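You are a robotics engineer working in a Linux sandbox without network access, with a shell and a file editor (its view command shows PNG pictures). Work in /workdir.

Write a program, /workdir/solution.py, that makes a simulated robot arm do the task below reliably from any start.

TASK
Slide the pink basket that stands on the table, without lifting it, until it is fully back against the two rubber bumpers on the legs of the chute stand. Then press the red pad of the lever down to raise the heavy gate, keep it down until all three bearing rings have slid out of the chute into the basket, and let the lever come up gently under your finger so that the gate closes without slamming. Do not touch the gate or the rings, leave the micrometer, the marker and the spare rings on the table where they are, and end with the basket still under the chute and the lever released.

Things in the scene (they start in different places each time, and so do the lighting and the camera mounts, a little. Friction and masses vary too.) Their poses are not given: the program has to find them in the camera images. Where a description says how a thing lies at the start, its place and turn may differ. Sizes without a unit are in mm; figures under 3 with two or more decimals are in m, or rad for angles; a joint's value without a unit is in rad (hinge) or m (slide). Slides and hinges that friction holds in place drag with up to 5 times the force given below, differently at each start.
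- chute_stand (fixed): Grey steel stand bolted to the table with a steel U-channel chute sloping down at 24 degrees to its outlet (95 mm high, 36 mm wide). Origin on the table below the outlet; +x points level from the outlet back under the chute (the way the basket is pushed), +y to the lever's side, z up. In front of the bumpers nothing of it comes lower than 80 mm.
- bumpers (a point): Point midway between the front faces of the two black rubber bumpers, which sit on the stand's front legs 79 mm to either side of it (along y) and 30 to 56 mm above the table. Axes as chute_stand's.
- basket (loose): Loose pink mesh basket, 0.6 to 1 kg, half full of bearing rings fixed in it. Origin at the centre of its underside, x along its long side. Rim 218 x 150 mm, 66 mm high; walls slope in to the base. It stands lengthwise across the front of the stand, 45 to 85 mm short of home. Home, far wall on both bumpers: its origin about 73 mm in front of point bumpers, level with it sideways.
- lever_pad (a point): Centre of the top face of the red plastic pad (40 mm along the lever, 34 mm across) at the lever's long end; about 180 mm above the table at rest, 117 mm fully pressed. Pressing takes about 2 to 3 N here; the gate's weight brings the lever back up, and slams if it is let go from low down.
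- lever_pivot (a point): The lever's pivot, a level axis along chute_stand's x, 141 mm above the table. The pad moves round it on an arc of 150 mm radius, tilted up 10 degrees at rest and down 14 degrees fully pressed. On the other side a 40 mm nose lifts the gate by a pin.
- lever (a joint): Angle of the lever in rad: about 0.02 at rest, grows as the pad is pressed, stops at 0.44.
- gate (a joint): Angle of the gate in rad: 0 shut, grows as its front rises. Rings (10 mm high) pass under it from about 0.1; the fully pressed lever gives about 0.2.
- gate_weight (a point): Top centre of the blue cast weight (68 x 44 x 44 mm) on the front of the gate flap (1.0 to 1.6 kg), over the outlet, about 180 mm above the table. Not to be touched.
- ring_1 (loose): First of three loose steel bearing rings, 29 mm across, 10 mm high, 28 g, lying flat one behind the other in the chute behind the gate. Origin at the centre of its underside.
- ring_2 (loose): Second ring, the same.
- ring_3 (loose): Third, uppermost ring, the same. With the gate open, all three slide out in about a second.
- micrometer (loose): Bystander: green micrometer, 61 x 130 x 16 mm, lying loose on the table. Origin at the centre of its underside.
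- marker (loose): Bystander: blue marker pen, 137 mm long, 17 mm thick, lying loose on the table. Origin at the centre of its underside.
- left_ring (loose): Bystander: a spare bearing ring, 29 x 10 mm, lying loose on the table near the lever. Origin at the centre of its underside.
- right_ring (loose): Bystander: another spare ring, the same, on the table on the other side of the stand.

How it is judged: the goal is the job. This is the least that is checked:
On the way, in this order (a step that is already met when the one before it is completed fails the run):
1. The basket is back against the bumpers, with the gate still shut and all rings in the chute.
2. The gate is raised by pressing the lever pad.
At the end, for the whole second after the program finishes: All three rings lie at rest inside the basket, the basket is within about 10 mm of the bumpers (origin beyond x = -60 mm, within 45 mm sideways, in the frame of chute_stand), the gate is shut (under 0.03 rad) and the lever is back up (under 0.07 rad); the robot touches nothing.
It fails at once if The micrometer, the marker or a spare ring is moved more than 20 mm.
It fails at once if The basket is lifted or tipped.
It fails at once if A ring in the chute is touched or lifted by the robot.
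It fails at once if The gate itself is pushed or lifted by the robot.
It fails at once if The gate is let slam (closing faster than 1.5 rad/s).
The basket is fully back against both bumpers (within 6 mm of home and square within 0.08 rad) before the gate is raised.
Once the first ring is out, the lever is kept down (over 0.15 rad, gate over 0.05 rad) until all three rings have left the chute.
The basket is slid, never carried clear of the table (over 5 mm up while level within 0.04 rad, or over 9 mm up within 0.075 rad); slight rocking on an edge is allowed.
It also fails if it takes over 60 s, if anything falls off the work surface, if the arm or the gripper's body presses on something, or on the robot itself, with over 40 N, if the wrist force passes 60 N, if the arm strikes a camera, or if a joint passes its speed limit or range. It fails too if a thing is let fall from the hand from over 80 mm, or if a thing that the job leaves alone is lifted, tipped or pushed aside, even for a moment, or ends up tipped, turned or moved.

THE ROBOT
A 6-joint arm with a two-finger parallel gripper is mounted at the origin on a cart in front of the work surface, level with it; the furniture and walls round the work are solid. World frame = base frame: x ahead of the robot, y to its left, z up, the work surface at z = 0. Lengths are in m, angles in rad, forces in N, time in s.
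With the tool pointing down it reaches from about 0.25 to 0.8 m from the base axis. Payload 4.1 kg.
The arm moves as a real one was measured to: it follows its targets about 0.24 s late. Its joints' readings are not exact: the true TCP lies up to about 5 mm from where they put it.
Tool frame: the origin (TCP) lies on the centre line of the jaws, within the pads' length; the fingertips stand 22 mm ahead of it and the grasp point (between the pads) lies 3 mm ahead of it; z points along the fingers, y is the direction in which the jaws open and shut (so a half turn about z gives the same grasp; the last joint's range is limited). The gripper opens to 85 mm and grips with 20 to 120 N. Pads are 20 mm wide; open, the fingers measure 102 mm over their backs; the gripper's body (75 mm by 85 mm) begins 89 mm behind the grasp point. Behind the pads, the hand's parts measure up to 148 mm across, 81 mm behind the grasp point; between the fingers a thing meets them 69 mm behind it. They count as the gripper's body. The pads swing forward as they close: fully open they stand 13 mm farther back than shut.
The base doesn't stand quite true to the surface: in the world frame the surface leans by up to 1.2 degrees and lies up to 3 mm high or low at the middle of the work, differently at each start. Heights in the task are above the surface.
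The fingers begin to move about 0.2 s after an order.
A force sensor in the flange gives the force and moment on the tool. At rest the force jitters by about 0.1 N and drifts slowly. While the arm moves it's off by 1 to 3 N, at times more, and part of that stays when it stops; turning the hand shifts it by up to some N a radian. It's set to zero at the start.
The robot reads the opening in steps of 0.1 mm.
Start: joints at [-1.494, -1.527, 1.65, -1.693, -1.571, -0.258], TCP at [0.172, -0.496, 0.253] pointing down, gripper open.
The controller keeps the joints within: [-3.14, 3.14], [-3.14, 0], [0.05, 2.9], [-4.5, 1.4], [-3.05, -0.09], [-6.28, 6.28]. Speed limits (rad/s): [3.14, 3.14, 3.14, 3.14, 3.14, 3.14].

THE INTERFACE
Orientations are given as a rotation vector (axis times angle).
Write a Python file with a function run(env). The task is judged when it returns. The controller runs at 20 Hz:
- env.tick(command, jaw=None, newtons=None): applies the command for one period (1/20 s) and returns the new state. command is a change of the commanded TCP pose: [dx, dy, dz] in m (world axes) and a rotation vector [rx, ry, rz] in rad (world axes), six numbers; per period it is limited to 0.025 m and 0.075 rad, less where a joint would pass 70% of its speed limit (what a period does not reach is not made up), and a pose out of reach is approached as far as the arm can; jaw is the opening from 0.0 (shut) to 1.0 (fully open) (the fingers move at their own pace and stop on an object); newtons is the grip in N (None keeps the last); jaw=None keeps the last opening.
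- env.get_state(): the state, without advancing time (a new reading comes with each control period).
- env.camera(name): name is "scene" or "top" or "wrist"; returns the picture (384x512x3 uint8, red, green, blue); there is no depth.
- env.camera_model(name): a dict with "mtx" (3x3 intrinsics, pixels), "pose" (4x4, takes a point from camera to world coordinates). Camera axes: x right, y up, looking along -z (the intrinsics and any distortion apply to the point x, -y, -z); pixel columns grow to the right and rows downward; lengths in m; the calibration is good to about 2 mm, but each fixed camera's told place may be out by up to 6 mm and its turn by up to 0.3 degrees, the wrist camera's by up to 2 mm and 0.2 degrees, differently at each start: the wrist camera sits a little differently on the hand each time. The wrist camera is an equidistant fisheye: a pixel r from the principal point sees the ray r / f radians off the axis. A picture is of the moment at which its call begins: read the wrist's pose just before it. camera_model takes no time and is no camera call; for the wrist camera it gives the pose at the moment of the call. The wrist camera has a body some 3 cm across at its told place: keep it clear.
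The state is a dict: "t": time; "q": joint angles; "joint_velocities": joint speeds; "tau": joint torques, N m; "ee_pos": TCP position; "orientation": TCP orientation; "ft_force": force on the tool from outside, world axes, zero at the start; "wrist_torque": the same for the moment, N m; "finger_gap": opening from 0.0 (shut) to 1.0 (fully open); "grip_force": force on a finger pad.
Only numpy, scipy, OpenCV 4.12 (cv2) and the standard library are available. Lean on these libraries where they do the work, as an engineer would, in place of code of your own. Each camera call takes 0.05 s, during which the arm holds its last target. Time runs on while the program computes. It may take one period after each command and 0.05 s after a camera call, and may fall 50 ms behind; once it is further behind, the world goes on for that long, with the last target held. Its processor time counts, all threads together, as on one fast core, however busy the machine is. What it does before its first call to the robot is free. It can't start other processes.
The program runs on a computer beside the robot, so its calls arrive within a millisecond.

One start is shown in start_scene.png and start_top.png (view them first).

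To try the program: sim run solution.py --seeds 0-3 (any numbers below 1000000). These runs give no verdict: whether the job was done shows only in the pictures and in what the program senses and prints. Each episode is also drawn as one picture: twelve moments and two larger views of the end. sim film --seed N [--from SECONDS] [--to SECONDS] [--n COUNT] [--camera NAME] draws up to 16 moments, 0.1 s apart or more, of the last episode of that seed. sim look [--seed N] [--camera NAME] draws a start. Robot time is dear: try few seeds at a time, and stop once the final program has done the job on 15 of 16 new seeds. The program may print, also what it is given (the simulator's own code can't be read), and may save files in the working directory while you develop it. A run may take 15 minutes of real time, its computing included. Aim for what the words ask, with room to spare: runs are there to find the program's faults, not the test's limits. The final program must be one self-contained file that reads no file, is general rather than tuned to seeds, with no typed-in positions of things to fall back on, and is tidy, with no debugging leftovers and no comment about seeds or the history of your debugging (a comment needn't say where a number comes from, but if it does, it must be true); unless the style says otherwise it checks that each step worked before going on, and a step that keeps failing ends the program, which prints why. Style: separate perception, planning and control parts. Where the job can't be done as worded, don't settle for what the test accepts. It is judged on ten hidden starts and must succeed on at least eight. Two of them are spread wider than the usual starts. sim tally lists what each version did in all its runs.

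View /workdir/start_scene.png

View /workdir/start_top.png

```bash
cd /workdir; ls -la; sim --help; sim run --help; sim look --help; sim film --help; python3 -V; nproc
```

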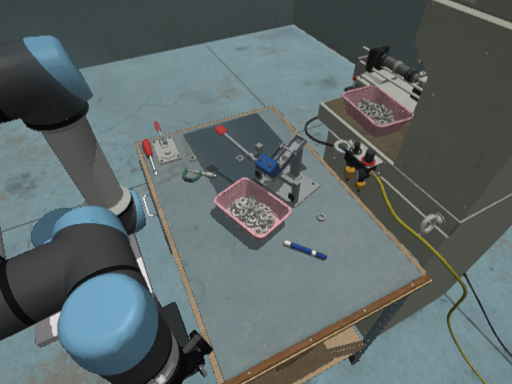

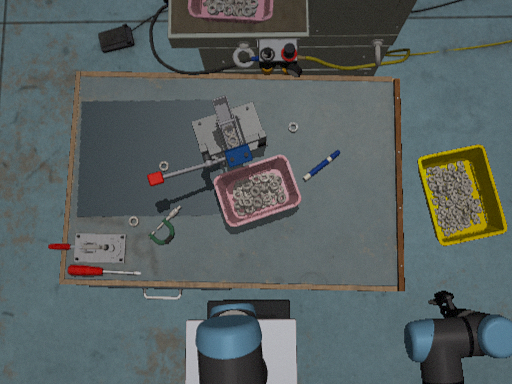

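```text
total 588
drwxr-xr-x  3 agent agent   4096 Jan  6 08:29 .
drwxr-xr-x 23 root  root    4096 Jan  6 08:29 ..
drwxr-xr-x  2 agent agent   4096 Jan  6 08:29 pics
-rw-r--r--  1 agent agent 257231 Jan  1  1970 start_scene.png
-rw-r--r--  1 agent agent 329268 Jan  1  1970 start_top.png
usage: sim [-h] {run,look,film,tally} ...

positional arguments:
  {run,look,film,tally}

options:
  -h, --help            show this help message and exit
usage: sim run [-h] [--seeds SEEDS] [--film] program

positional arguments:
  program

options:
  -h, --help     show this help message and exit
  --seeds SEEDS
  --film
usage: sim look [-h] [--seed SEED] [--camera CAMERA]

options:
  -h, --help       show this help message and exit
  --seed SEED
  --camera CAMERA
usage: sim film [-h] [--seed SEED] [--from START] [--to STOP] [--n N]
                [--camera CAMERA]

options:
  -h, --help       show this help message and exit
  --seed SEED
  --from START
  --to STOP
  --n N
  --camera CAMERA
Python 3.13.15
4
```

```bash
cd /workdir; python3 -c "
import cv2
a=cv2.imread('start_top.png');print(a.shape);b=cv2.imread('start_scene.png')
cv2.imwrite('/tmp/a.png',cv2.resize(a[80:260,120:360],None,fx=5,fy=5,interpolation=cv2.INTER_CUBIC))
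cv2.imwrite('/tmp/b.png',cv2.resize(b[100:280,150:390],None,fx=5,fy=5,interpolation=cv2.INTER_CUBIC))
"; for s in 1 2 3 4 5 6; do sim look --seed $s --camera top; done; ls pics; sim tally
```

View /tmp/a.png

View /tmp/b.png

```text
(384, 512, 3)
picture: /workdir/pics/look_1.png
picture: /workdir/pics/look_2.png
picture: /workdir/pics/look_3.png
picture: /workdir/pics/look_4.png
picture: /workdir/pics/look_5.png
picture: /workdir/pics/look_6.png
look_1.png
look_2.png
look_3.png
look_4.png
look_5.png
look_6.png
no runs yet
```

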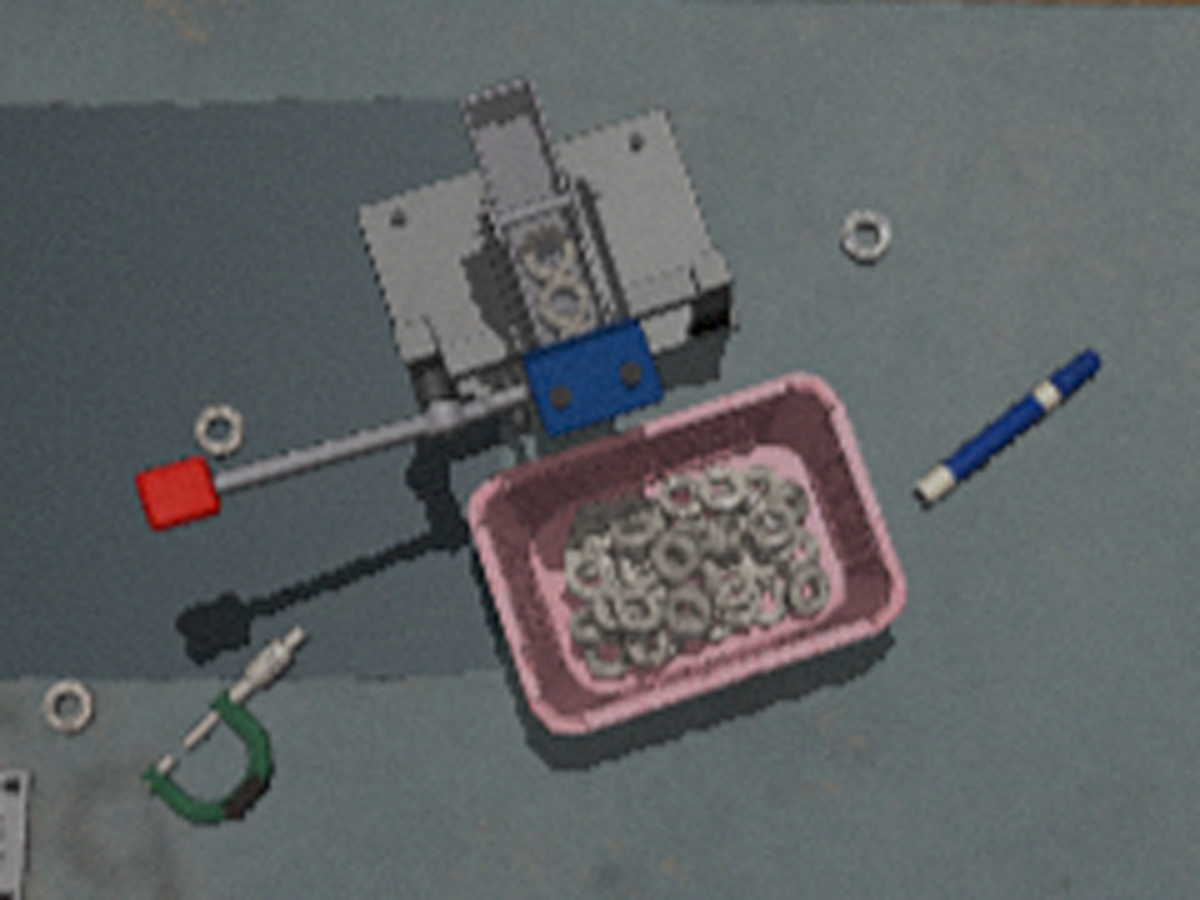

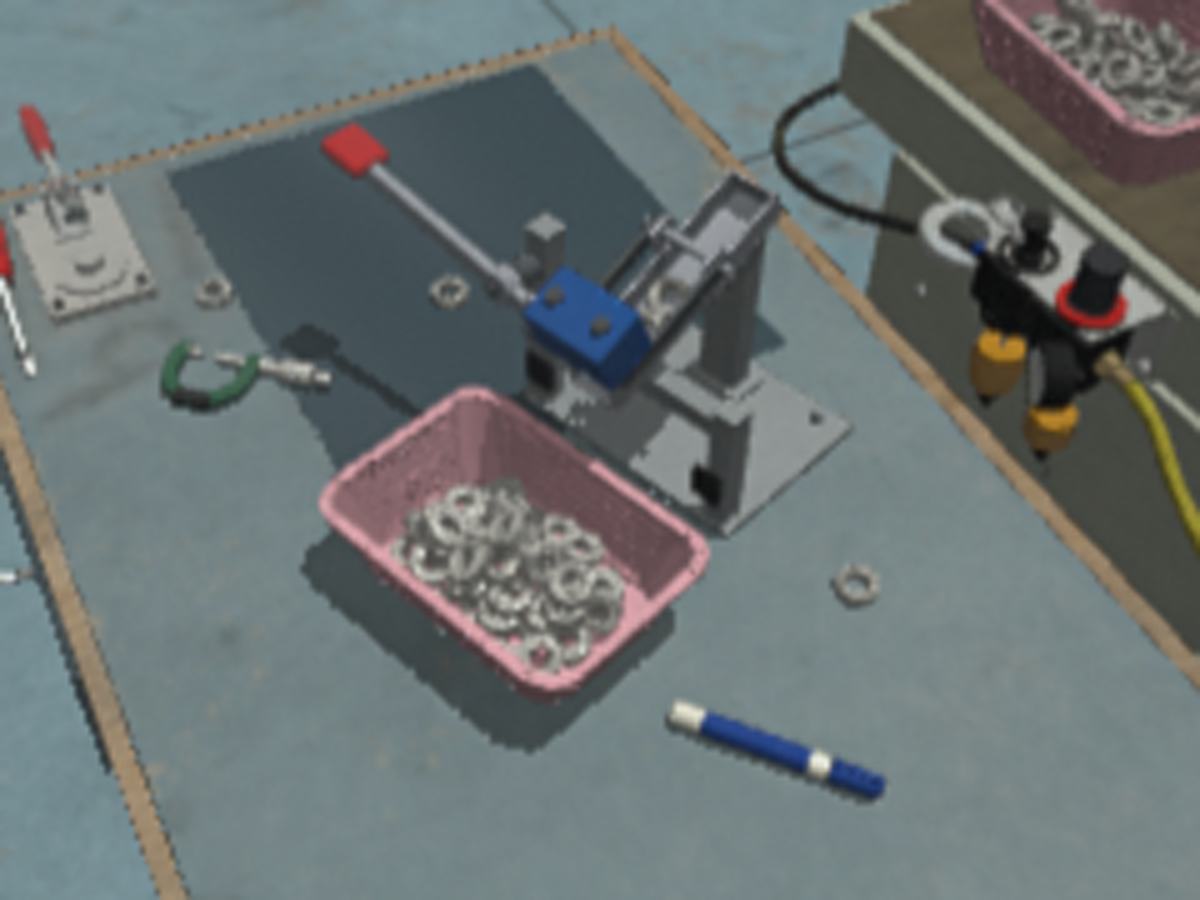

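```bash
cd /workdir; python3 -c "
import cv2,numpy as np
I=[cv2.imread(f'pics/look_{s}.png') for s in range(1,7)];print(I[0].shape)
cv2.imwrite('/tmp/a.png',np.vstack([np.hstack(I[:3]),np.hstack(I[3:])]))
"
```

View /tmp/a.png

```text
(384, 512, 3)
```

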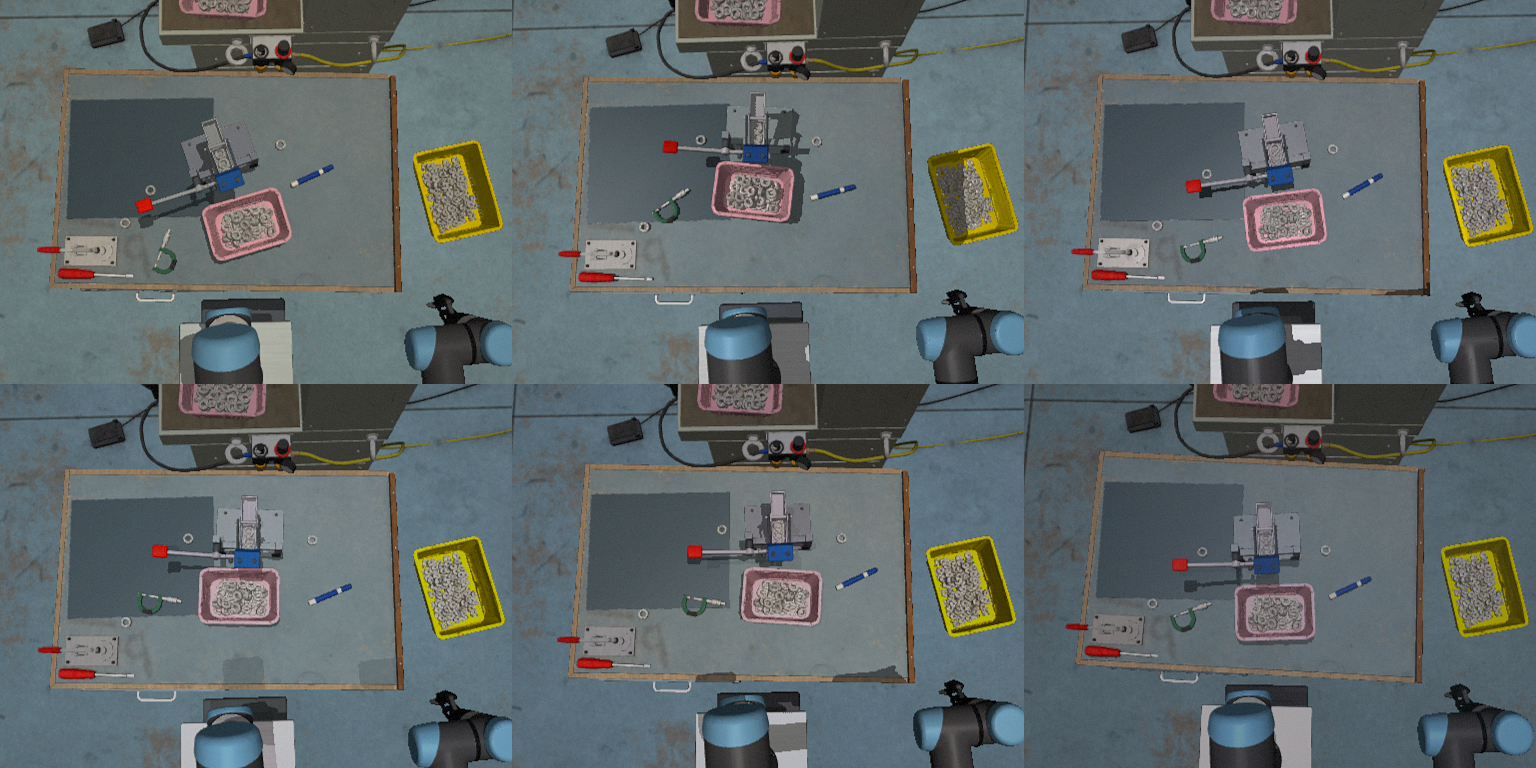

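```bash
cd /workdir; mkdir -p dev/d0; cat > dev/probe0.py <<'E'
import numpy as np, pickle, time, os
def run(env):
    np.set_printoptions(precision=4,suppress=True)
    s=env.get_state(); d={'s':s}
    for n in ('scene','top','wrist'):
        m=env.camera_model(n); d[n]=(env.camera(n),m); print(n,m)
    print(s)
    k=len(os.listdir('/workdir/dev/d0'))
    pickle.dump(d,open(f'/workdir/dev/d0/{time.time_ns()}.pkl','wb'))
E
sim run dev/probe0.py --seeds 1; ls dev/d0 pics
```

```text
seed 1: ran (1.45 s)
  peaks (forces smoothed over 0.04 s; joint_speed as a share of its limit): {'wrist_N': 0.04, 'joint_speed': 0.0}
  printed:
    scene {'mtx': array([[320.2791,   0.    , 260.4574],
           [  0.    , 320.2791, 190.2953],
           [  0.    ,   0.    ,   1.    ]]), 'pose': array([[ 0.8876,  0.3527, -0.2962,  0.2586],
           [-0.4603,  0.6564, -0.5977, -0.652 ],
           [-0.0164,  0.6669,  0.745 ,  0.862 ],
           [ 0.    ,  0.    ,  0.    ,  1.    ]])}
    top {'mtx': array([[524.041 ,   0.    , 260.667 ],
           [  0.    , 524.041 , 189.9102],
           [  0.    ,   0.    ,   1.    ]]), 'pose': array([[-0.0191,  0.9917, -0.1268,  0.3287],
           [-0.9998, -0.0183,  0.007 , -0.0608],
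           [ 0.0046,  0.1269,  0.9919,  1.5321],
           [ 0.    ,  0.    ,  0.    ,  1.    ]])}
    wrist {'mtx': array([[297.3186,   0.    , 254.2479],
           [  0.    , 297.3186, 191.5449],
           [  0.    ,   0.    ,   1.    ]]), 'pose': array([[-0.9442,  0.3191,  0.0812,  0.1991],
           [-0.3292, -0.9154, -0.2316, -0.5655],
           [ 0.0005, -0.2454,  0.9694,  0.4196],
           [ 0.    ,  0.    ,  0.    ,  1.    ]])}
    {'t': 0.0, 'q': array([-1.4941, -1.5271,  1.6496, -1.6932, -1.5708, -0.2581]), 'joint_velocities': array([-0.001 ,  0.0005, -0.0034,  0.0006,  0.0035,  0.0031]), 'tau': array([  0.4308, -24.9898, -22.9485,  -2.518 ,   0.0293,   0.006 ]), 'ee_pos': array([ 0.1725, -0.4958,  0.2532]), 'orientation': array([-2.5605,  1.8202,  0.0001]), 'ft_force': array([0., 0., 0.]), 'wrist_torque': array([0.01  , 0.0067, 0.0038]), 'grip_force': 0.0, 'finger_gap': 1.0003278688524588}
1 run
dev/d0:
1799224545716110187.pkl

pics:
look_1.png
look_2.png
look_3.png
look_4.png
look_5.png
look_6.png
```

```bash
cd /workdir; mkdir -p dev/d1; cat > dev/probe1.py <<'E'
import numpy as np, pickle, time, cv2
from scipy.spatial.transform import Rotation as R
def bp(m,uv,z):
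    K,P=m['mtx'],m['pose']
    d=P[:3,:3]@np.array([(uv[0]-K[0,2])/K[0,0],-(uv[1]-K[1,2])/K[1,1],-1])
    return P[:3,3]+d*(z-P[2,3])/d[2]
def blobs(mask,m,z):
    n,l,st,c=cv2.connectedComponentsWithStats(mask.astype(np.uint8))
    return [(bp(m,c[i],z),st[i]) for i in range(1,n) if st[i,4]>80]
def run(env):
    np.set_printoptions(precision=4,suppress=True)
    out=[]
    def snap(n):
        m=env.camera_model(n); s=env.get_state(); out.append((n,env.camera(n),m,s))
    snap('top');snap('scene')
    _,im,m,s=out[0]
    h=cv2.cvtColor(im,cv2.COLOR_RGB2HSV).astype(int)
    red=blobs(((h[...,0]<8)|(h[...,0]>172))&(h[...,1]>150)&(h[...,2]>70),m,.18)
    blue=blobs((abs(h[...,0]-108)<10)&(h[...,1]>160)&(h[...,2]>50),m,.18)
    print(red,blue)
    _,p,w=min(((abs(np.linalg.norm(a-b)-.222),a,b) for a,_ in red for b,sb in blue if sb[4]>250),key=lambda t:t[0])
    print(p,w,np.linalg.norm(p-w))
    ey=(p-w)/np.linalg.norm(p-w); ex=np.cross(ey,[0,0,1]); ez=np.array([0,0,1.])
    cp=s['ee_pos'].copy(); cr=R.from_rotvec(s['orientation'])
    def go(p,r,v=.3):
        nonlocal cp,cr
        dr=(r*cr.inv()).as_rotvec(); dp=p-cp
        n=int(max(np.linalg.norm(dp)/v,np.linalg.norm(dr)/.8,.3)*20*1.5)+1
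        u=np.linspace(0,1,n+1);u=np.diff(3*u**2-2*u**3)
        for a in u: env.tick(np.r_[dp*a,dr*a])
        cp,cr=p,r
        for i in range(14): s=env.tick(np.zeros(6))
        print(s['t'],s['ee_pos']-p,s['q'],s['ft_force'])
    r0=R.from_matrix(np.c_[-ey,-ex,-ez]); w[2]=0
    go(np.array([.35,-.3,.3]),r0)
    go(w-.10*ex-.04*ey+.27*ez,r0);snap('wrist')
    go(w-.06*ex+.08*ey+.27*ez,r0);snap('wrist')
    go(w-.0*ex+.22*ey+.27*ez,r0);snap('wrist');snap('top');snap('scene')
    go(w-.16*ex+.05*ey+.18*ez,R.from_rotvec(-.35*ey)*r0);snap('wrist')
    go(w+.02*ex+.06*ey+.27*ez,r0);snap('wrist')
    pickle.dump(out,open(f'/workdir/dev/d1/{time.time_ns()}.pkl','wb'))
E
sim run dev/probe1.py --seeds 1-2; python3 -c "
import pickle,glob,cv2,numpy as np
for k,f in enumerate(sorted(glob.glob('dev/d1/*'))):
    o=pickle.load(open(f,'rb')); I=[x[1][...,::-1] for x in o]
    cv2.imwrite(f'/tmp/p{k}.png',np.vstack([np.hstack(I[i:i+3]) for i in (0,3,6)]))
"
```

View /tmp/p0.png

View /tmp/p1.png

```text
seed 1: ran (12.45 s)
  peaks (forces smoothed over 0.04 s; joint_speed as a share of its limit): {'wrist_N': 1.11, 'joint_speed': 0.36}
  printed:
    [(array([0.4674, 0.2325, 0.18  ]), array([136, 198,  17,  15, 195], dtype=int32)), (array([0.3581, 0.4744, 0.18  ]), array([ 38, 247,  22,   6, 119], dtype=int32)), (array([0.2961, 0.4064, 0.18  ]), array([ 58, 268,  36,  11, 326], dtype=int32))] [(array([0.5315, 0.0112, 0.18  ]), array([215, 167,  29,  25, 416], dtype=int32)), (array([ 0.5329, -0.1957,  0.18  ]), array([298, 171,  22,  13, 100], dtype=int32))]
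    [0.4674 0.2325 0.18  ] [0.5315 0.0112 0.18  ] 0.230406550178532
    2.15 [-0.0001 -0.0001 -0.    ] [-1.0038 -1.6909  1.6869 -1.5668 -1.5708  0.2852] [-0.5781 -0.1673 -0.0239]
    4.2 [-0.     -0.0001  0.    ] [-0.4253 -1.7162  1.785  -1.6397 -1.5708  0.8637] [-0.4564 -0.0419 -0.0856]
    5.6 [ 0.     -0.0002  0.    ] [-0.1411 -1.6979  1.7695 -1.6424 -1.5708  1.1479] [-0.4893 -0.1341  0.2495]
    7.15 [-0.     -0.0001 -0.    ] [ 0.1812 -1.5427  1.6227 -1.6508 -1.5708  1.4702] [ 0.1595 -0.1873  0.2776]
    9.3 [0.     0.0001 0.    ] [-0.566  -2.1876  2.4034 -2.0235 -1.3109  0.7542] [-1.8679 -0.2861  0.8134]
    11.1 [-0.0001 -0.     -0.    ] [-0.1129 -1.4971  1.5747 -1.6486 -1.5707  1.1761] [-0.0074  0.1082 -0.0039]
seed 2: ran (12.6 s)
  peaks (forces smoothed over 0.04 s; joint_speed as a share of its limit): {'wrist_N': 1.11, 'joint_speed': 0.42}
  printed:
    [(array([0.6434, 0.2065, 0.18  ]), array([151, 141,  15,  12, 171], dtype=int32)), (array([0.3627, 0.4701, 0.18  ]), array([ 47, 251,  21,   6, 112], dtype=int32)), (array([0.2997, 0.4015, 0.18  ]), array([ 67, 272,  34,  10, 292], dtype=int32))] [(array([ 0.6173, -0.0248,  0.18  ]), array([231, 145,  25,  18, 385], dtype=int32)), (array([ 0.5012, -0.2172,  0.18  ]), array([306, 189,  22,  10,  97], dtype=int32))]
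    [0.6434 0.2065 0.18  ] [ 0.6173 -0.0248  0.18  ] 0.23281080590628125
    2.15 [-0.0001 -0.0001 -0.    ] [-1.0038 -1.6909  1.6869 -1.5668 -1.5708  0.6789] [-0.8958 -1.7857 -0.4664]
    4.35 [-0.     -0.0001  0.    ] [-0.3664 -1.5525  1.6326 -1.6509 -1.5708  1.3164] [-0.5664 -1.5132  0.3891]
    5.75 [-0.0001 -0.0002  0.    ] [-0.1297 -1.4225  1.4909 -1.6392 -1.5708  1.5531] [-0.97   -1.7662  0.2421]
    7.3 [-0.0001 -0.0001 -0.    ] [ 0.0918 -1.1723  1.1676 -1.5661 -1.5708  1.7746] [-1.2229 -1.3414  0.2242]
    9.45 [0.0001 0.     0.    ] [-0.2245 -1.8254  2.2435 -2.3368 -1.5323  1.4651] [-1.2942 -1.0775  0.3432]
    11.25 [-0.0001 -0.     -0.    ] [-0.1589 -1.2386  1.2598 -1.5923 -1.5708  1.524 ] [-1.0281 -1.1166 -0.324 ]
seed 1 drawn, picture: /workdir/pics/film_3_1.png
seed 2 drawn, picture: /workdir/pics/film_3_2.png
2 run
```

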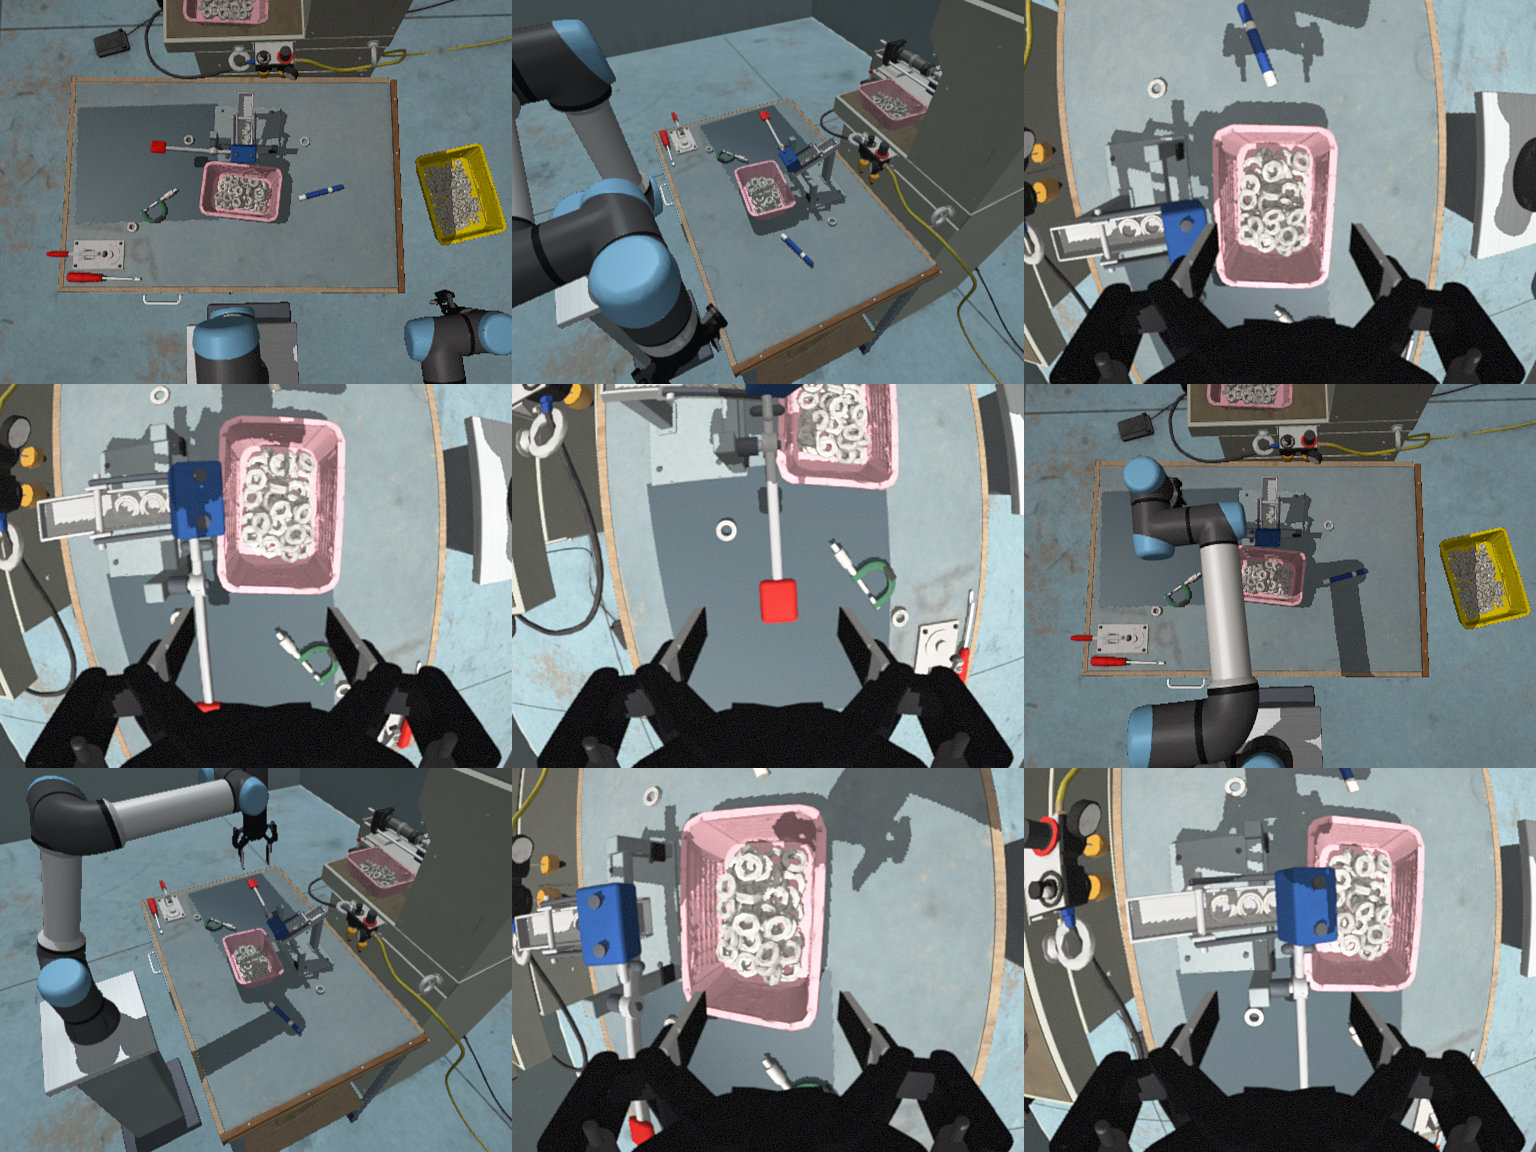

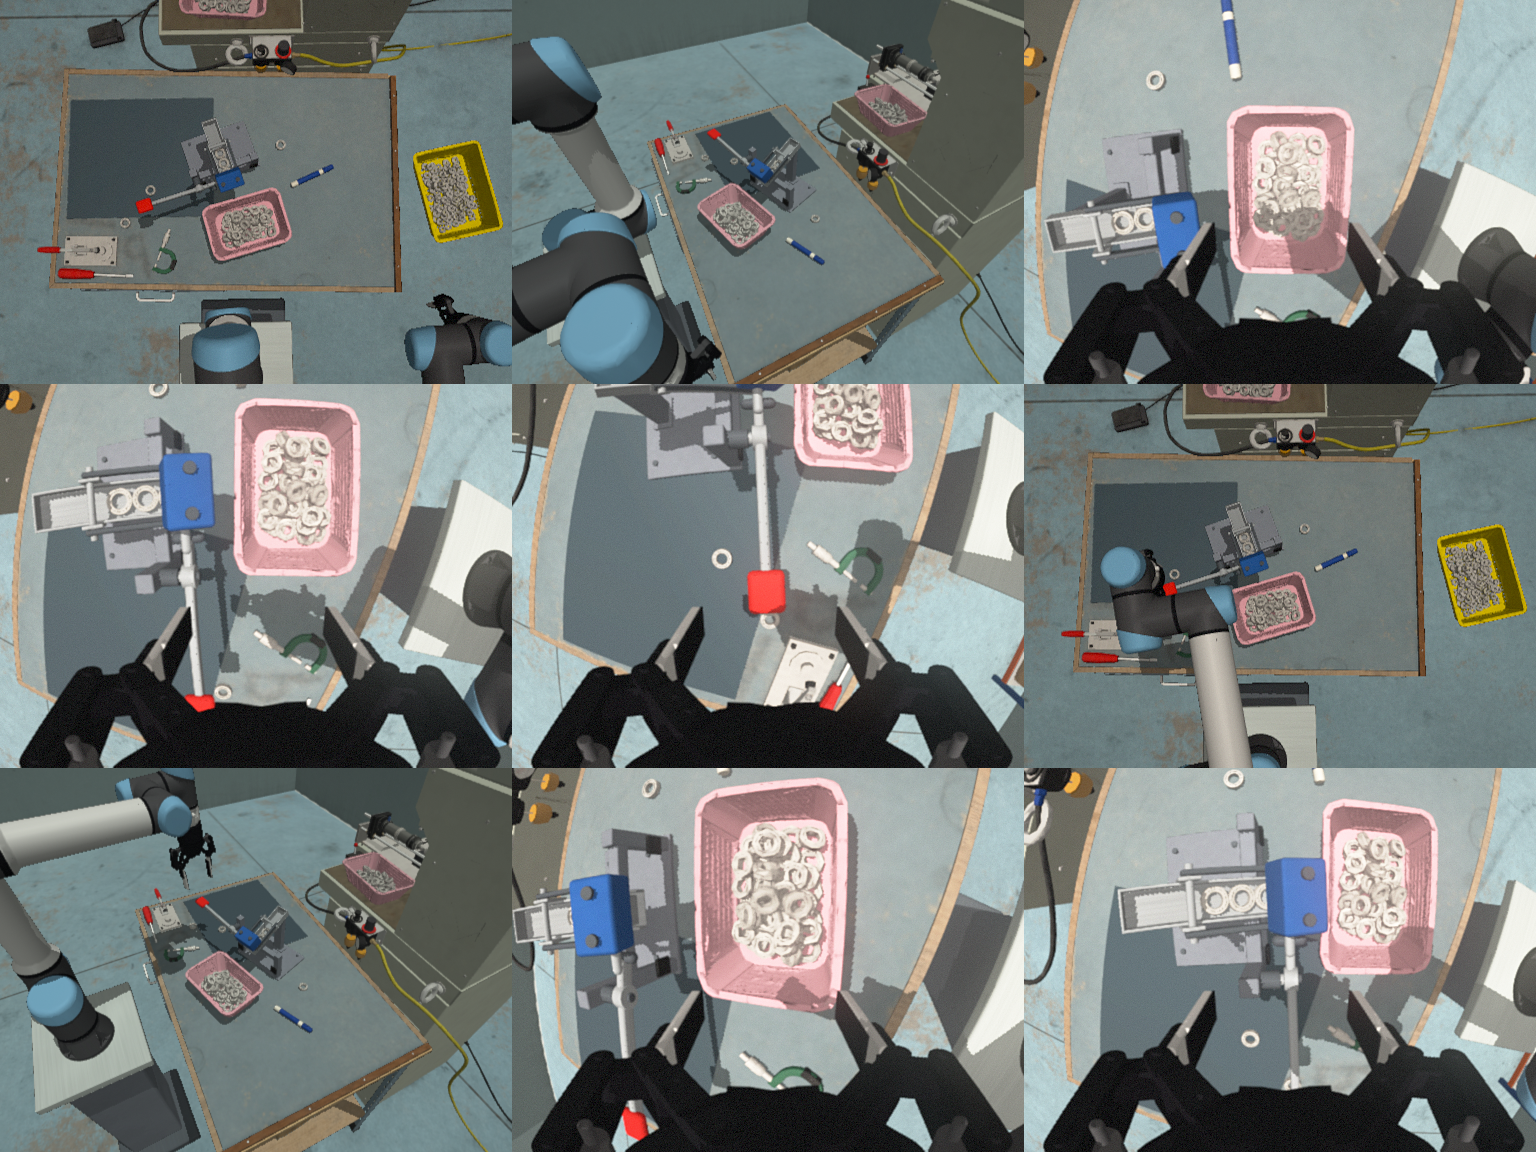

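```bash
cd /workdir; python3 -c "
import pickle,glob,cv2,numpy as np
for k,f in enumerate(sorted(glob.glob('dev/d1/*'))):
    o=pickle.load(open(f,'rb')); I=[x[1][...,::-1] for x in o]
    z=lambda im:cv2.resize(im,None,fx=4,fy=4,interpolation=cv2.INTER_CUBIC)
    cv2.imwrite(f'/tmp/p{k}.png',np.vstack([z(I[7][0:270,0:360]),z(I[3][0:230,0:360])]))
"
```

View /tmp/p0.png

View /tmp/p1.png

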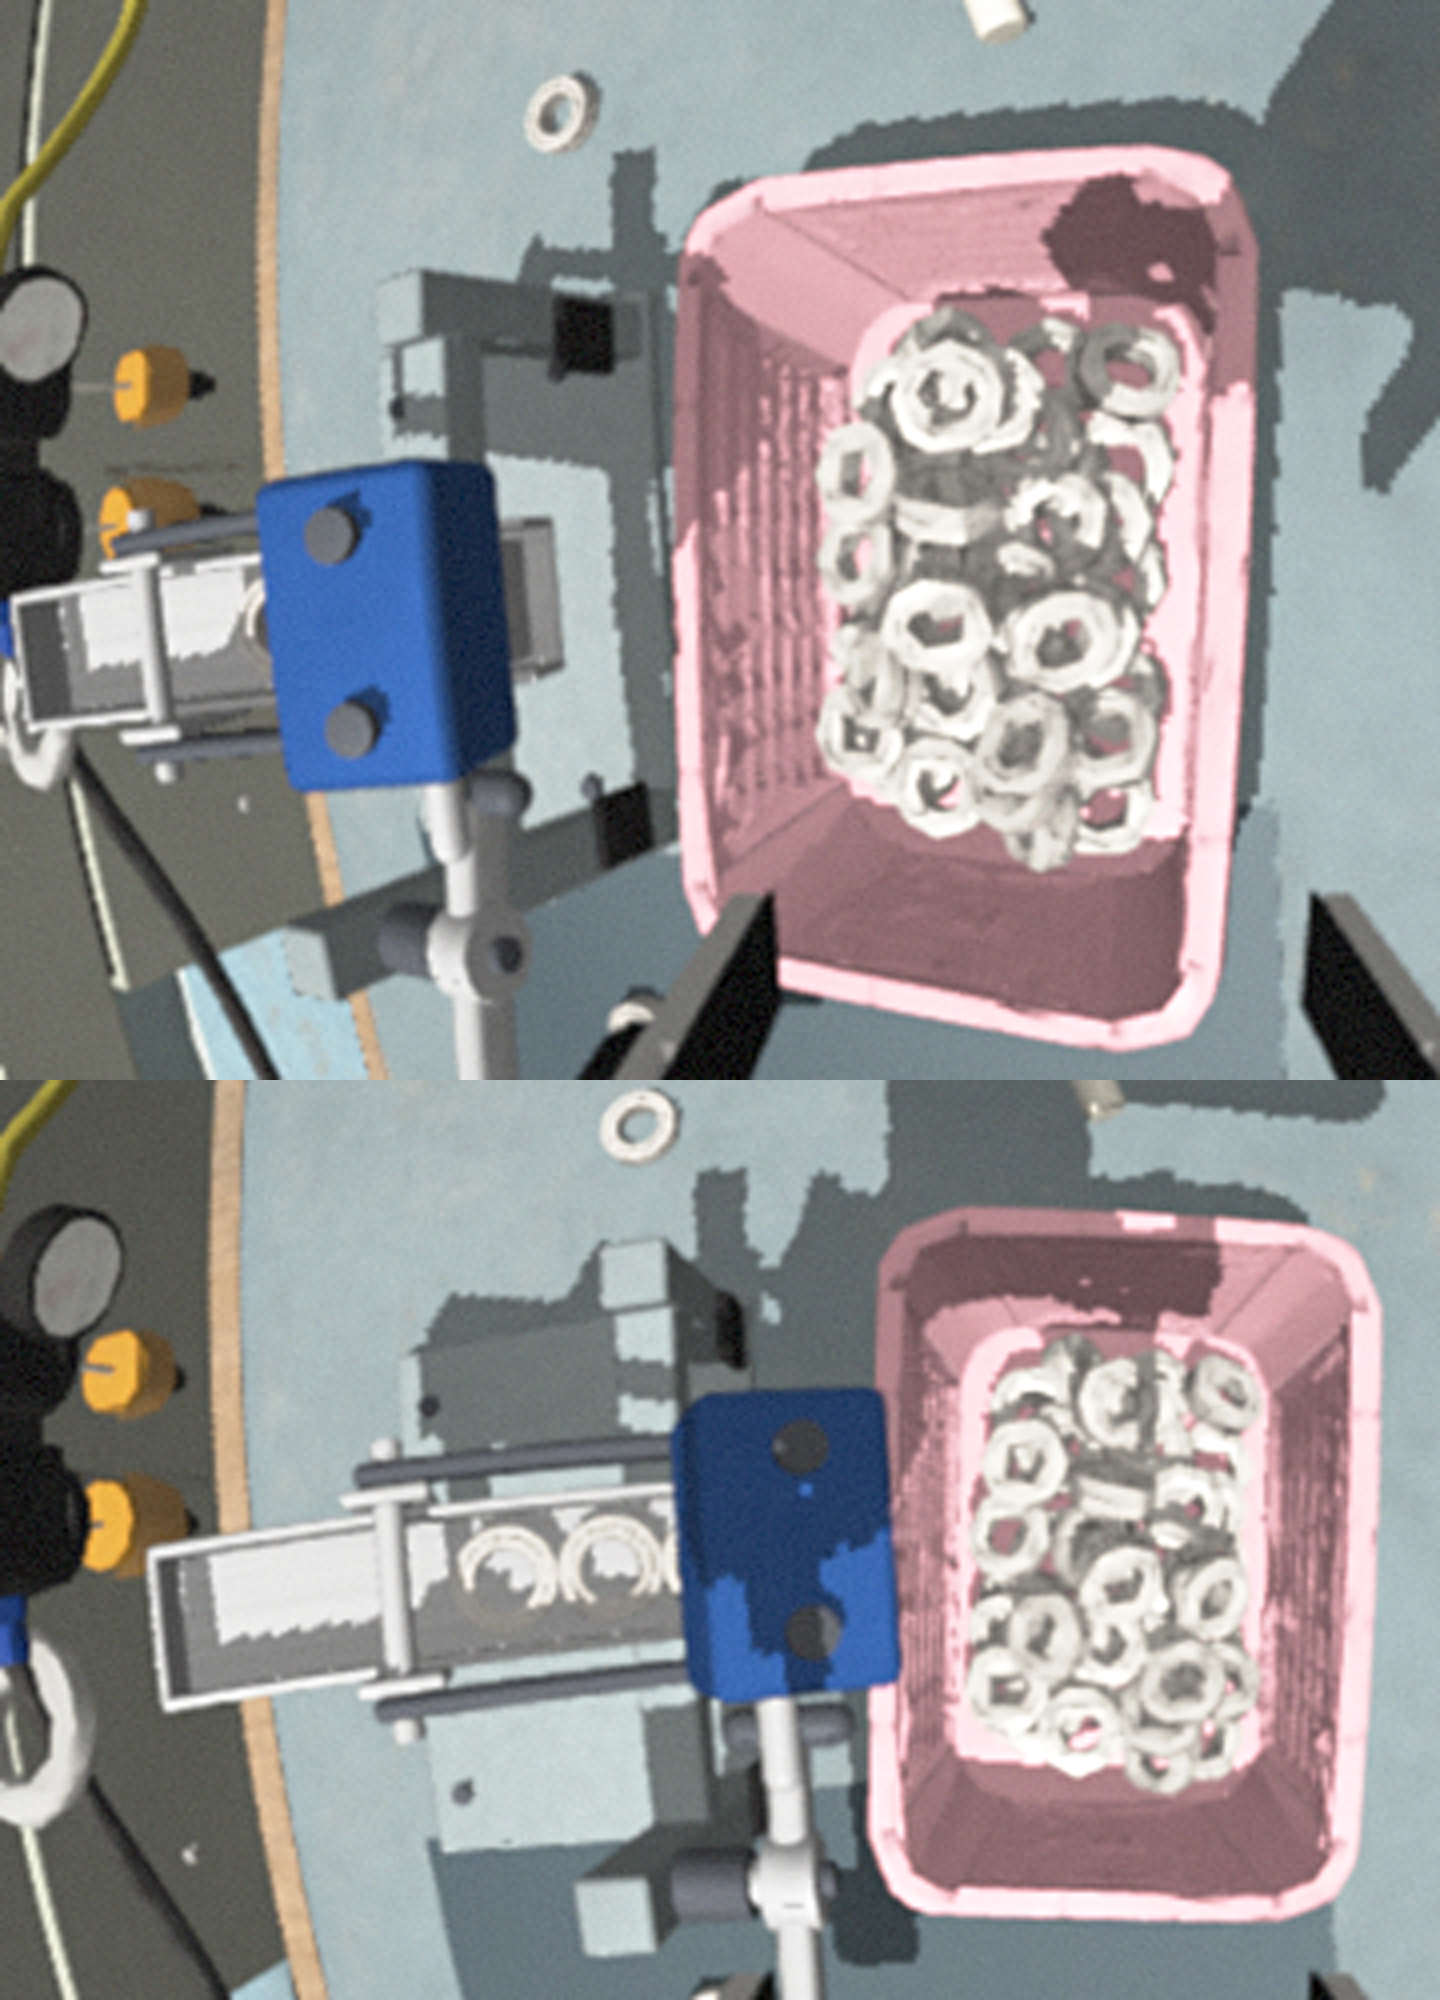

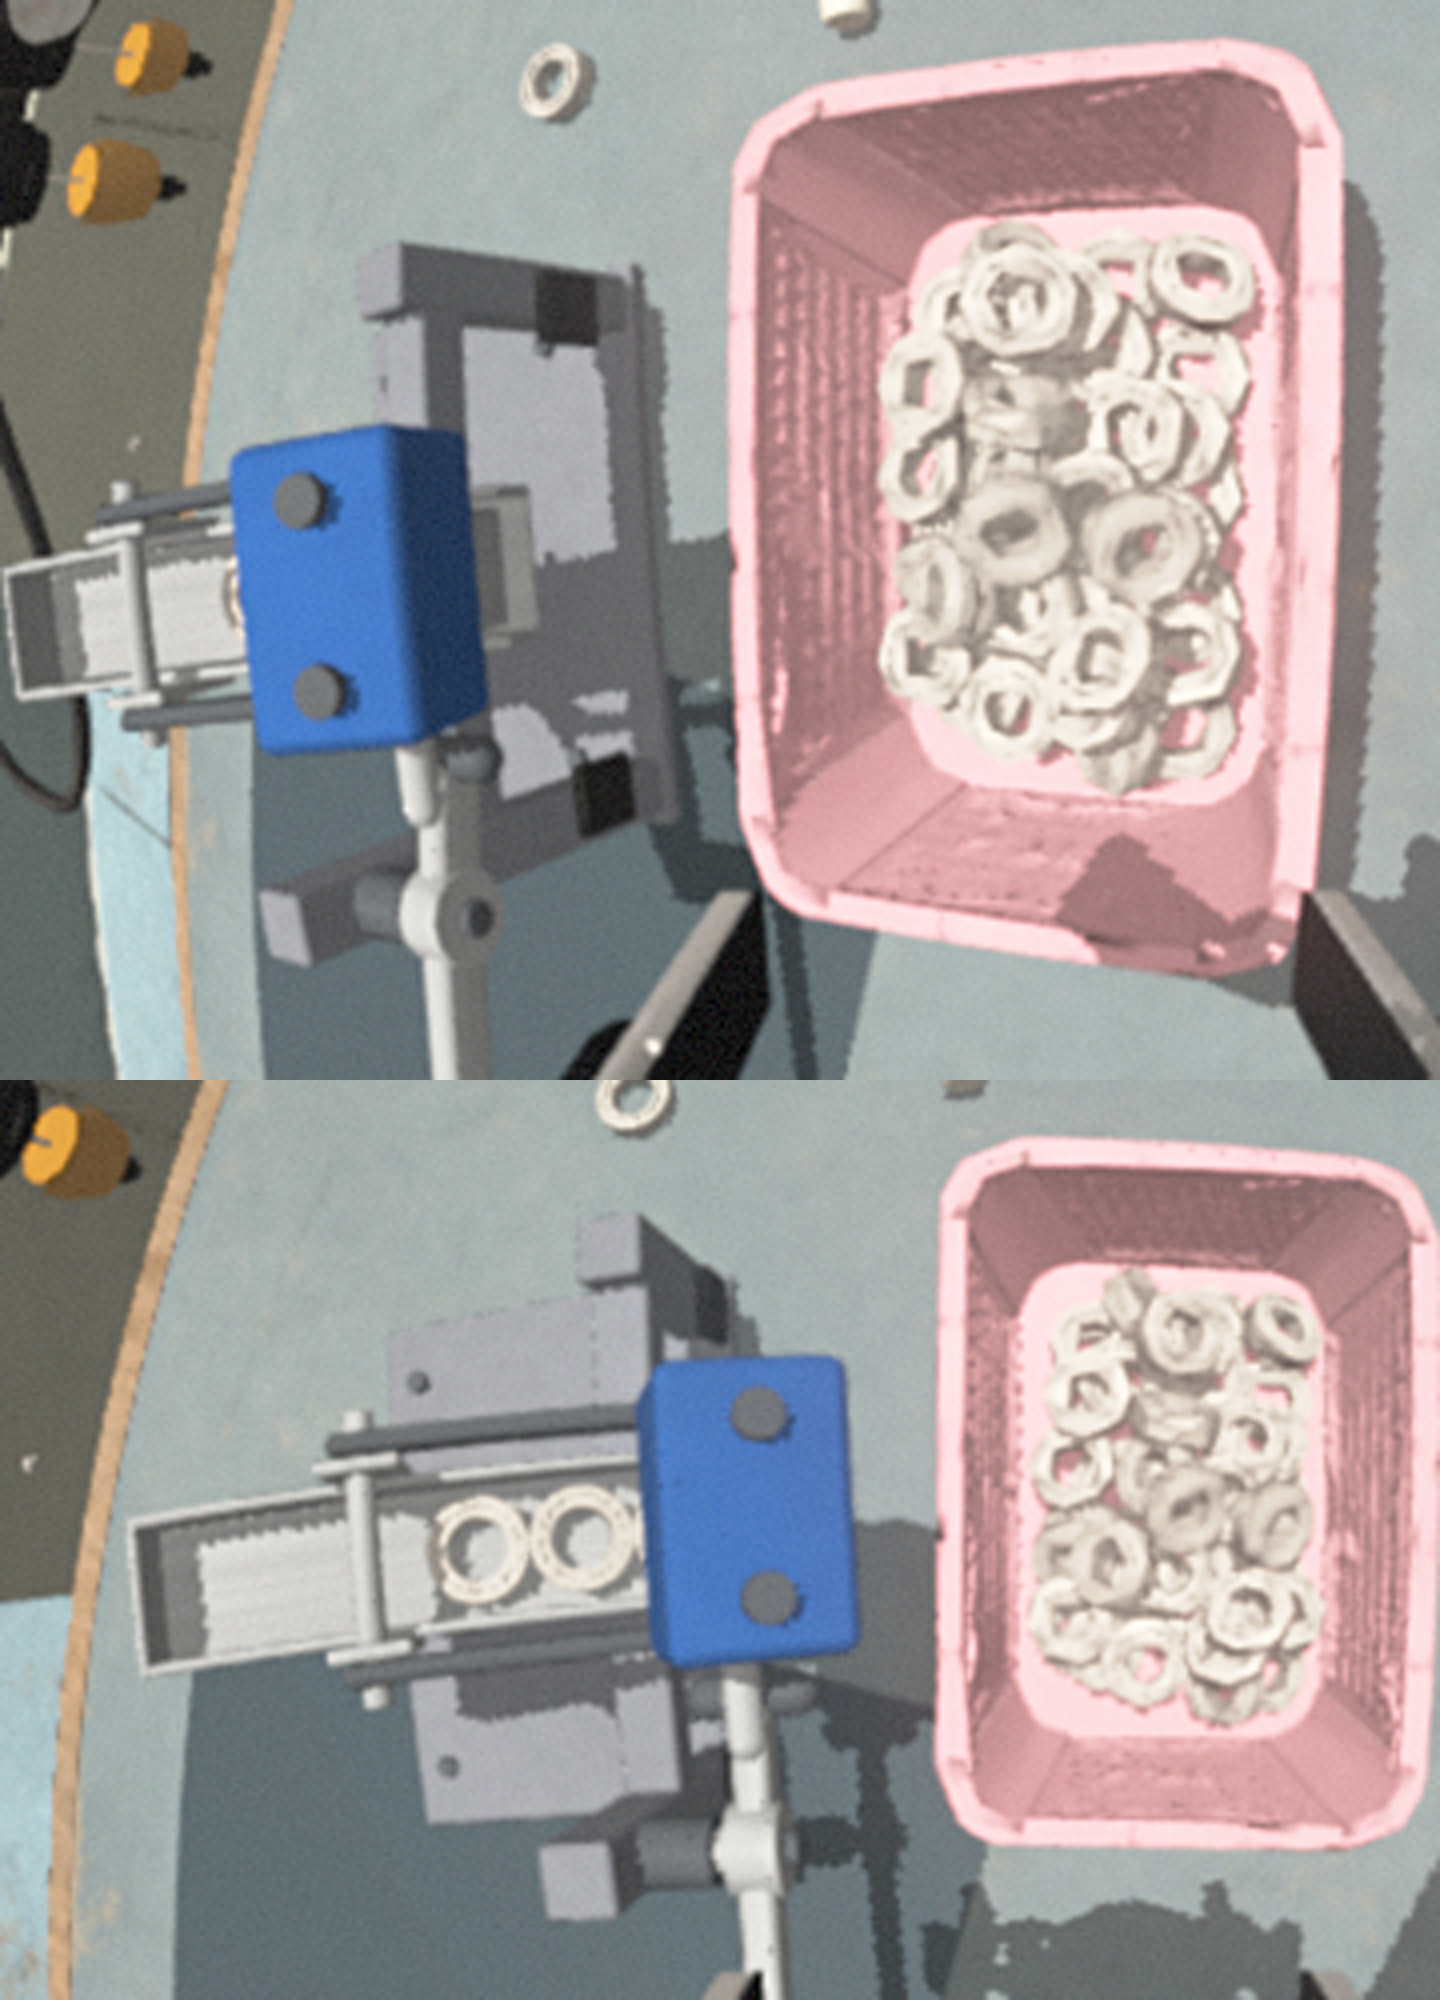

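```bash
cd /workdir; cat > dev/geo.py <<'E'
import pickle,glob,cv2,numpy as np
from scipy.optimize import least_squares
from scipy.spatial.transform import Rotation as R
np.set_printoptions(precision=1,suppress=True)
def ray(m,uv,fish=True):
    K,P=m['mtx'],m['pose']; uv=np.atleast_2d(uv)
    a=(uv-K[:2,2])/K[0,0]
    if fish:
        t=np.linalg.norm(a,axis=1,keepdims=True); d=np.c_[a*np.sin(t)/t,np.cos(t)]
    else: d=np.c_[a,np.ones(len(a))]; d/=np.linalg.norm(d,axis=1,keepdims=True)
    return P[:3,3],(d*[1,-1,-1])@P[:3,:3].T
def tri(L):
    A=0;b=0
    for o,d in L:
        d=d[0];M=np.eye(3)-np.outer(d,d);A=A+M;b=b+M@o
    p=np.linalg.solve(A,b)
    return p,np.array([np.linalg.norm(np.cross(p-o,d[0])) for o,d in L])*1e3
clicks=[{'bumpR':((585,337),(730,1328)),'legtopfrontR':((420,272),(667,1243)),'postTop':((300,962),(615,1917)),'ring3':(None,(507,1575)),'chuteEndR':((12,597),(150,1550)),'chuteEndL':((28,728),(168,1710))},
{'bumpR':((566,307),(712,1305)),'legtopfrontR':((402,243),(640,1213)),'postTop':((286,928),(578,1882)),'chuteEndR':((3,570),(128,1517)),'chuteEndL':((20,698),(142,1675))}]
for k,f in enumerate(sorted(glob.glob('dev/d1/*'))):
    o=pickle.load(open(f,'rb')); B=[[],[]];Pd=[]; rims=[]
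    for i,(n,im,m,s) in enumerate(o):
        h=cv2.cvtColor(im,cv2.COLOR_RGB2HSV).astype(int)
        if n!='wrist': continue
        blue=((abs(h[...,0]-108)<10)&(h[...,1]>110)&(h[...,2]>40)).astype(np.uint8)
        cs,hi=cv2.findContours(blue,cv2.RETR_CCOMP,cv2.CHAIN_APPROX_NONE)
        hs=[]
        for c,hh in zip(cs,hi[0]):
            if hh[3]>=0 and cv2.contourArea(c)>60:
                M=cv2.moments(c);hs.append((M['m10']/M['m00'],M['m01']/M['m00']))
        hs.sort(key=lambda a:a[1])
        if len(hs)==2:
            for j in (0,1):B[j].append(ray(m,hs[j]))
        red=(((h[...,0]<8)|(h[...,0]>172))&(h[...,1]>150)&(h[...,2]>70)).astype(np.uint8)
        if i==4:
            n_,l,st,c=cv2.connectedComponentsWithStats(red);j=1+st[1:,4].argmax();Pd.append(ray(m,c[j]))
            im0,m0=o[1][1],o[1][2]
        f_=im.astype(float); pk=(f_[...,0]-f_[...,1]>12)&(f_[...,2]-f_[...,1]>-2)&(h[...,1]<130)
        cs,_=cv2.findContours(cv2.morphologyEx(pk.astype(np.uint8),cv2.MORPH_OPEN,np.ones((3,3))),cv2.RETR_EXTERNAL,cv2.CHAIN_APPROX_NONE)
        c=max(cs,key=cv2.contourArea)[:,0].astype(float)
        if i!=4: rims.append(ray(m,c))
    b0,e0=tri(B[0]);b1,e1=tri(B[1]);print('bolts',b0*1e3,e0,b1*1e3,e1,np.linalg.norm(b0-b1)*1e3)
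    w=(b0+b1)/2
    # rim
    def res(x):
        Rm=R.from_rotvec([x[3],x[4],0])*R.from_rotvec([0,0,x[5]]);r=[]
        for o_,d in rims:
            ol=Rm.inv().apply(o_-x[:3]);dl=Rm.inv().apply(d);p=(ol+dl*(-ol[2]/dl[:,2:]))[:,:2]
            q=abs(p)-x[6:8]+x[8]; r.append(np.linalg.norm(np.maximum(q,0),axis=1)+np.minimum(q.max(1),0)-x[8])
        return np.concatenate(r)*1e3
    x=np.r_[w[0]-.11,w[1],.066,0,0,[0,.3][k],.075,.109,.025]
    for sc in (10,2,.7): x=least_squares(res,x,loss='cauchy',f_scale=sc).x
    print('rim',x[:3]*1e3,np.degrees(x[3:6]),x[6:]*1e3,np.median(abs(res(x))))
    pts={'w':w,'b0':b0,'b1':b1,'rim':x[:3]}
    for n,(a,b) in clicks[k].items():
        if a is None: continue
        p,e=tri([ray(o[7][2],(np.array(a)+.5)/4-.5),ray(o[3][2],(np.array(b)-[0,1080]+.5)/4-.5)]);pts[n]=p;print(n,e)
    oo,d=Pd[0]
    im0,m0=o[1][1],o[1][2];h=cv2.cvtColor(im0,cv2.COLOR_RGB2HSV).astype(int)
    red=(((h[...,0]<8)|(h[...,0]>172))&(h[...,1]>150)&(h[...,2]>70)).astype(np.uint8)
    n_,l,st,c=cv2.connectedComponentsWithStats(red)
    p,e=min((tri([Pd[0],ray(m0,cc,False)]) for cc,s in zip(c[1:],st[1:]) if s[4]>40),key=lambda t:t[1].sum());pts['pad']=p;print(e)
    ce=(pts['chuteEndR']+pts['chuteEndL'])/2-w;yaw=np.arctan2(ce[1],ce[0]);print('yaw',np.degrees(yaw),np.degrees(np.arctan2(*(b1-b0)[1::-1]))-90)
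    for n,p in pts.items(): print(n,R.from_rotvec([0,0,-yaw]).apply(p-w*[1,1,0])*1e3)
E
python3 dev/geo.py
```

```text
bolts [603.6 -41.8 183.7] [0.1 0.2 0.1] [605.7  -1.9 184.5] [0.1 0.3 0.2] 39.9278251334046
rim [527.   -6.8  64.5] [ 1.3 -0.3 -7.6] [ 79.7 113.9  27.3] 0.6611507124827041
bumpR [0.7 0.7]
legtopfrontR [0.3 0.3]
postTop [0.7 0.7]
chuteEndR [0. 0.]
chuteEndL [0.7 0.7]
[0.8 0.8]
yaw -3.193065246165766 -2.9888245489372167
w [  0.    0.  184.1]
b0 [  0.1 -20.  183.7]
b1 [ -0.1  20.  184.5]
rim [-78.4  10.7  64.5]
bumpR [ 46.9 -77.2  42. ]
legtopfrontR [ 48.2 -91.3 110.9]
postTop [ 57.7  84.1 172.3]
chuteEndR [172.8 -20.3 187.9]
chuteEndL [171.6  20.3 189.2]
pad [ 16.6 231.4 181.9]
bolts [536.1 -14.5 184.8] [0.2 0.3 0.2] [523.2  23.2 184.9] [0.2 0.2 0. ] 39.91005569467143
rim [427.8 -35.2  65.2] [ 0.2  0.3 15.7] [ 80.  114.1  26.8] 0.5172787514995738
bumpR [0.5 0.5]
legtopfrontR [0.2 0.2]
postTop [0. 0.]
chuteEndR [0.5 0.5]
chuteEndL [0.1 0.1]
[1.6 1.6]
yaw 18.942966999342445 18.871408452316032
w [  0.    0.  184.9]
b0 [ -0.  -20.  184.8]
b1 [  0.   20.  184.9]
rim [-109.1   -4.4   65.2]
bumpR [ 44.1 -78.4  44.3]
legtopfrontR [ 48.  -93.3 110.7]
postTop [ 58.4  85.4 167.8]
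chuteEndR [171.9 -20.3 187.1]
chuteEndL [173.1  20.3 186.3]
pad [ 18.4 230.8 175.3]
```

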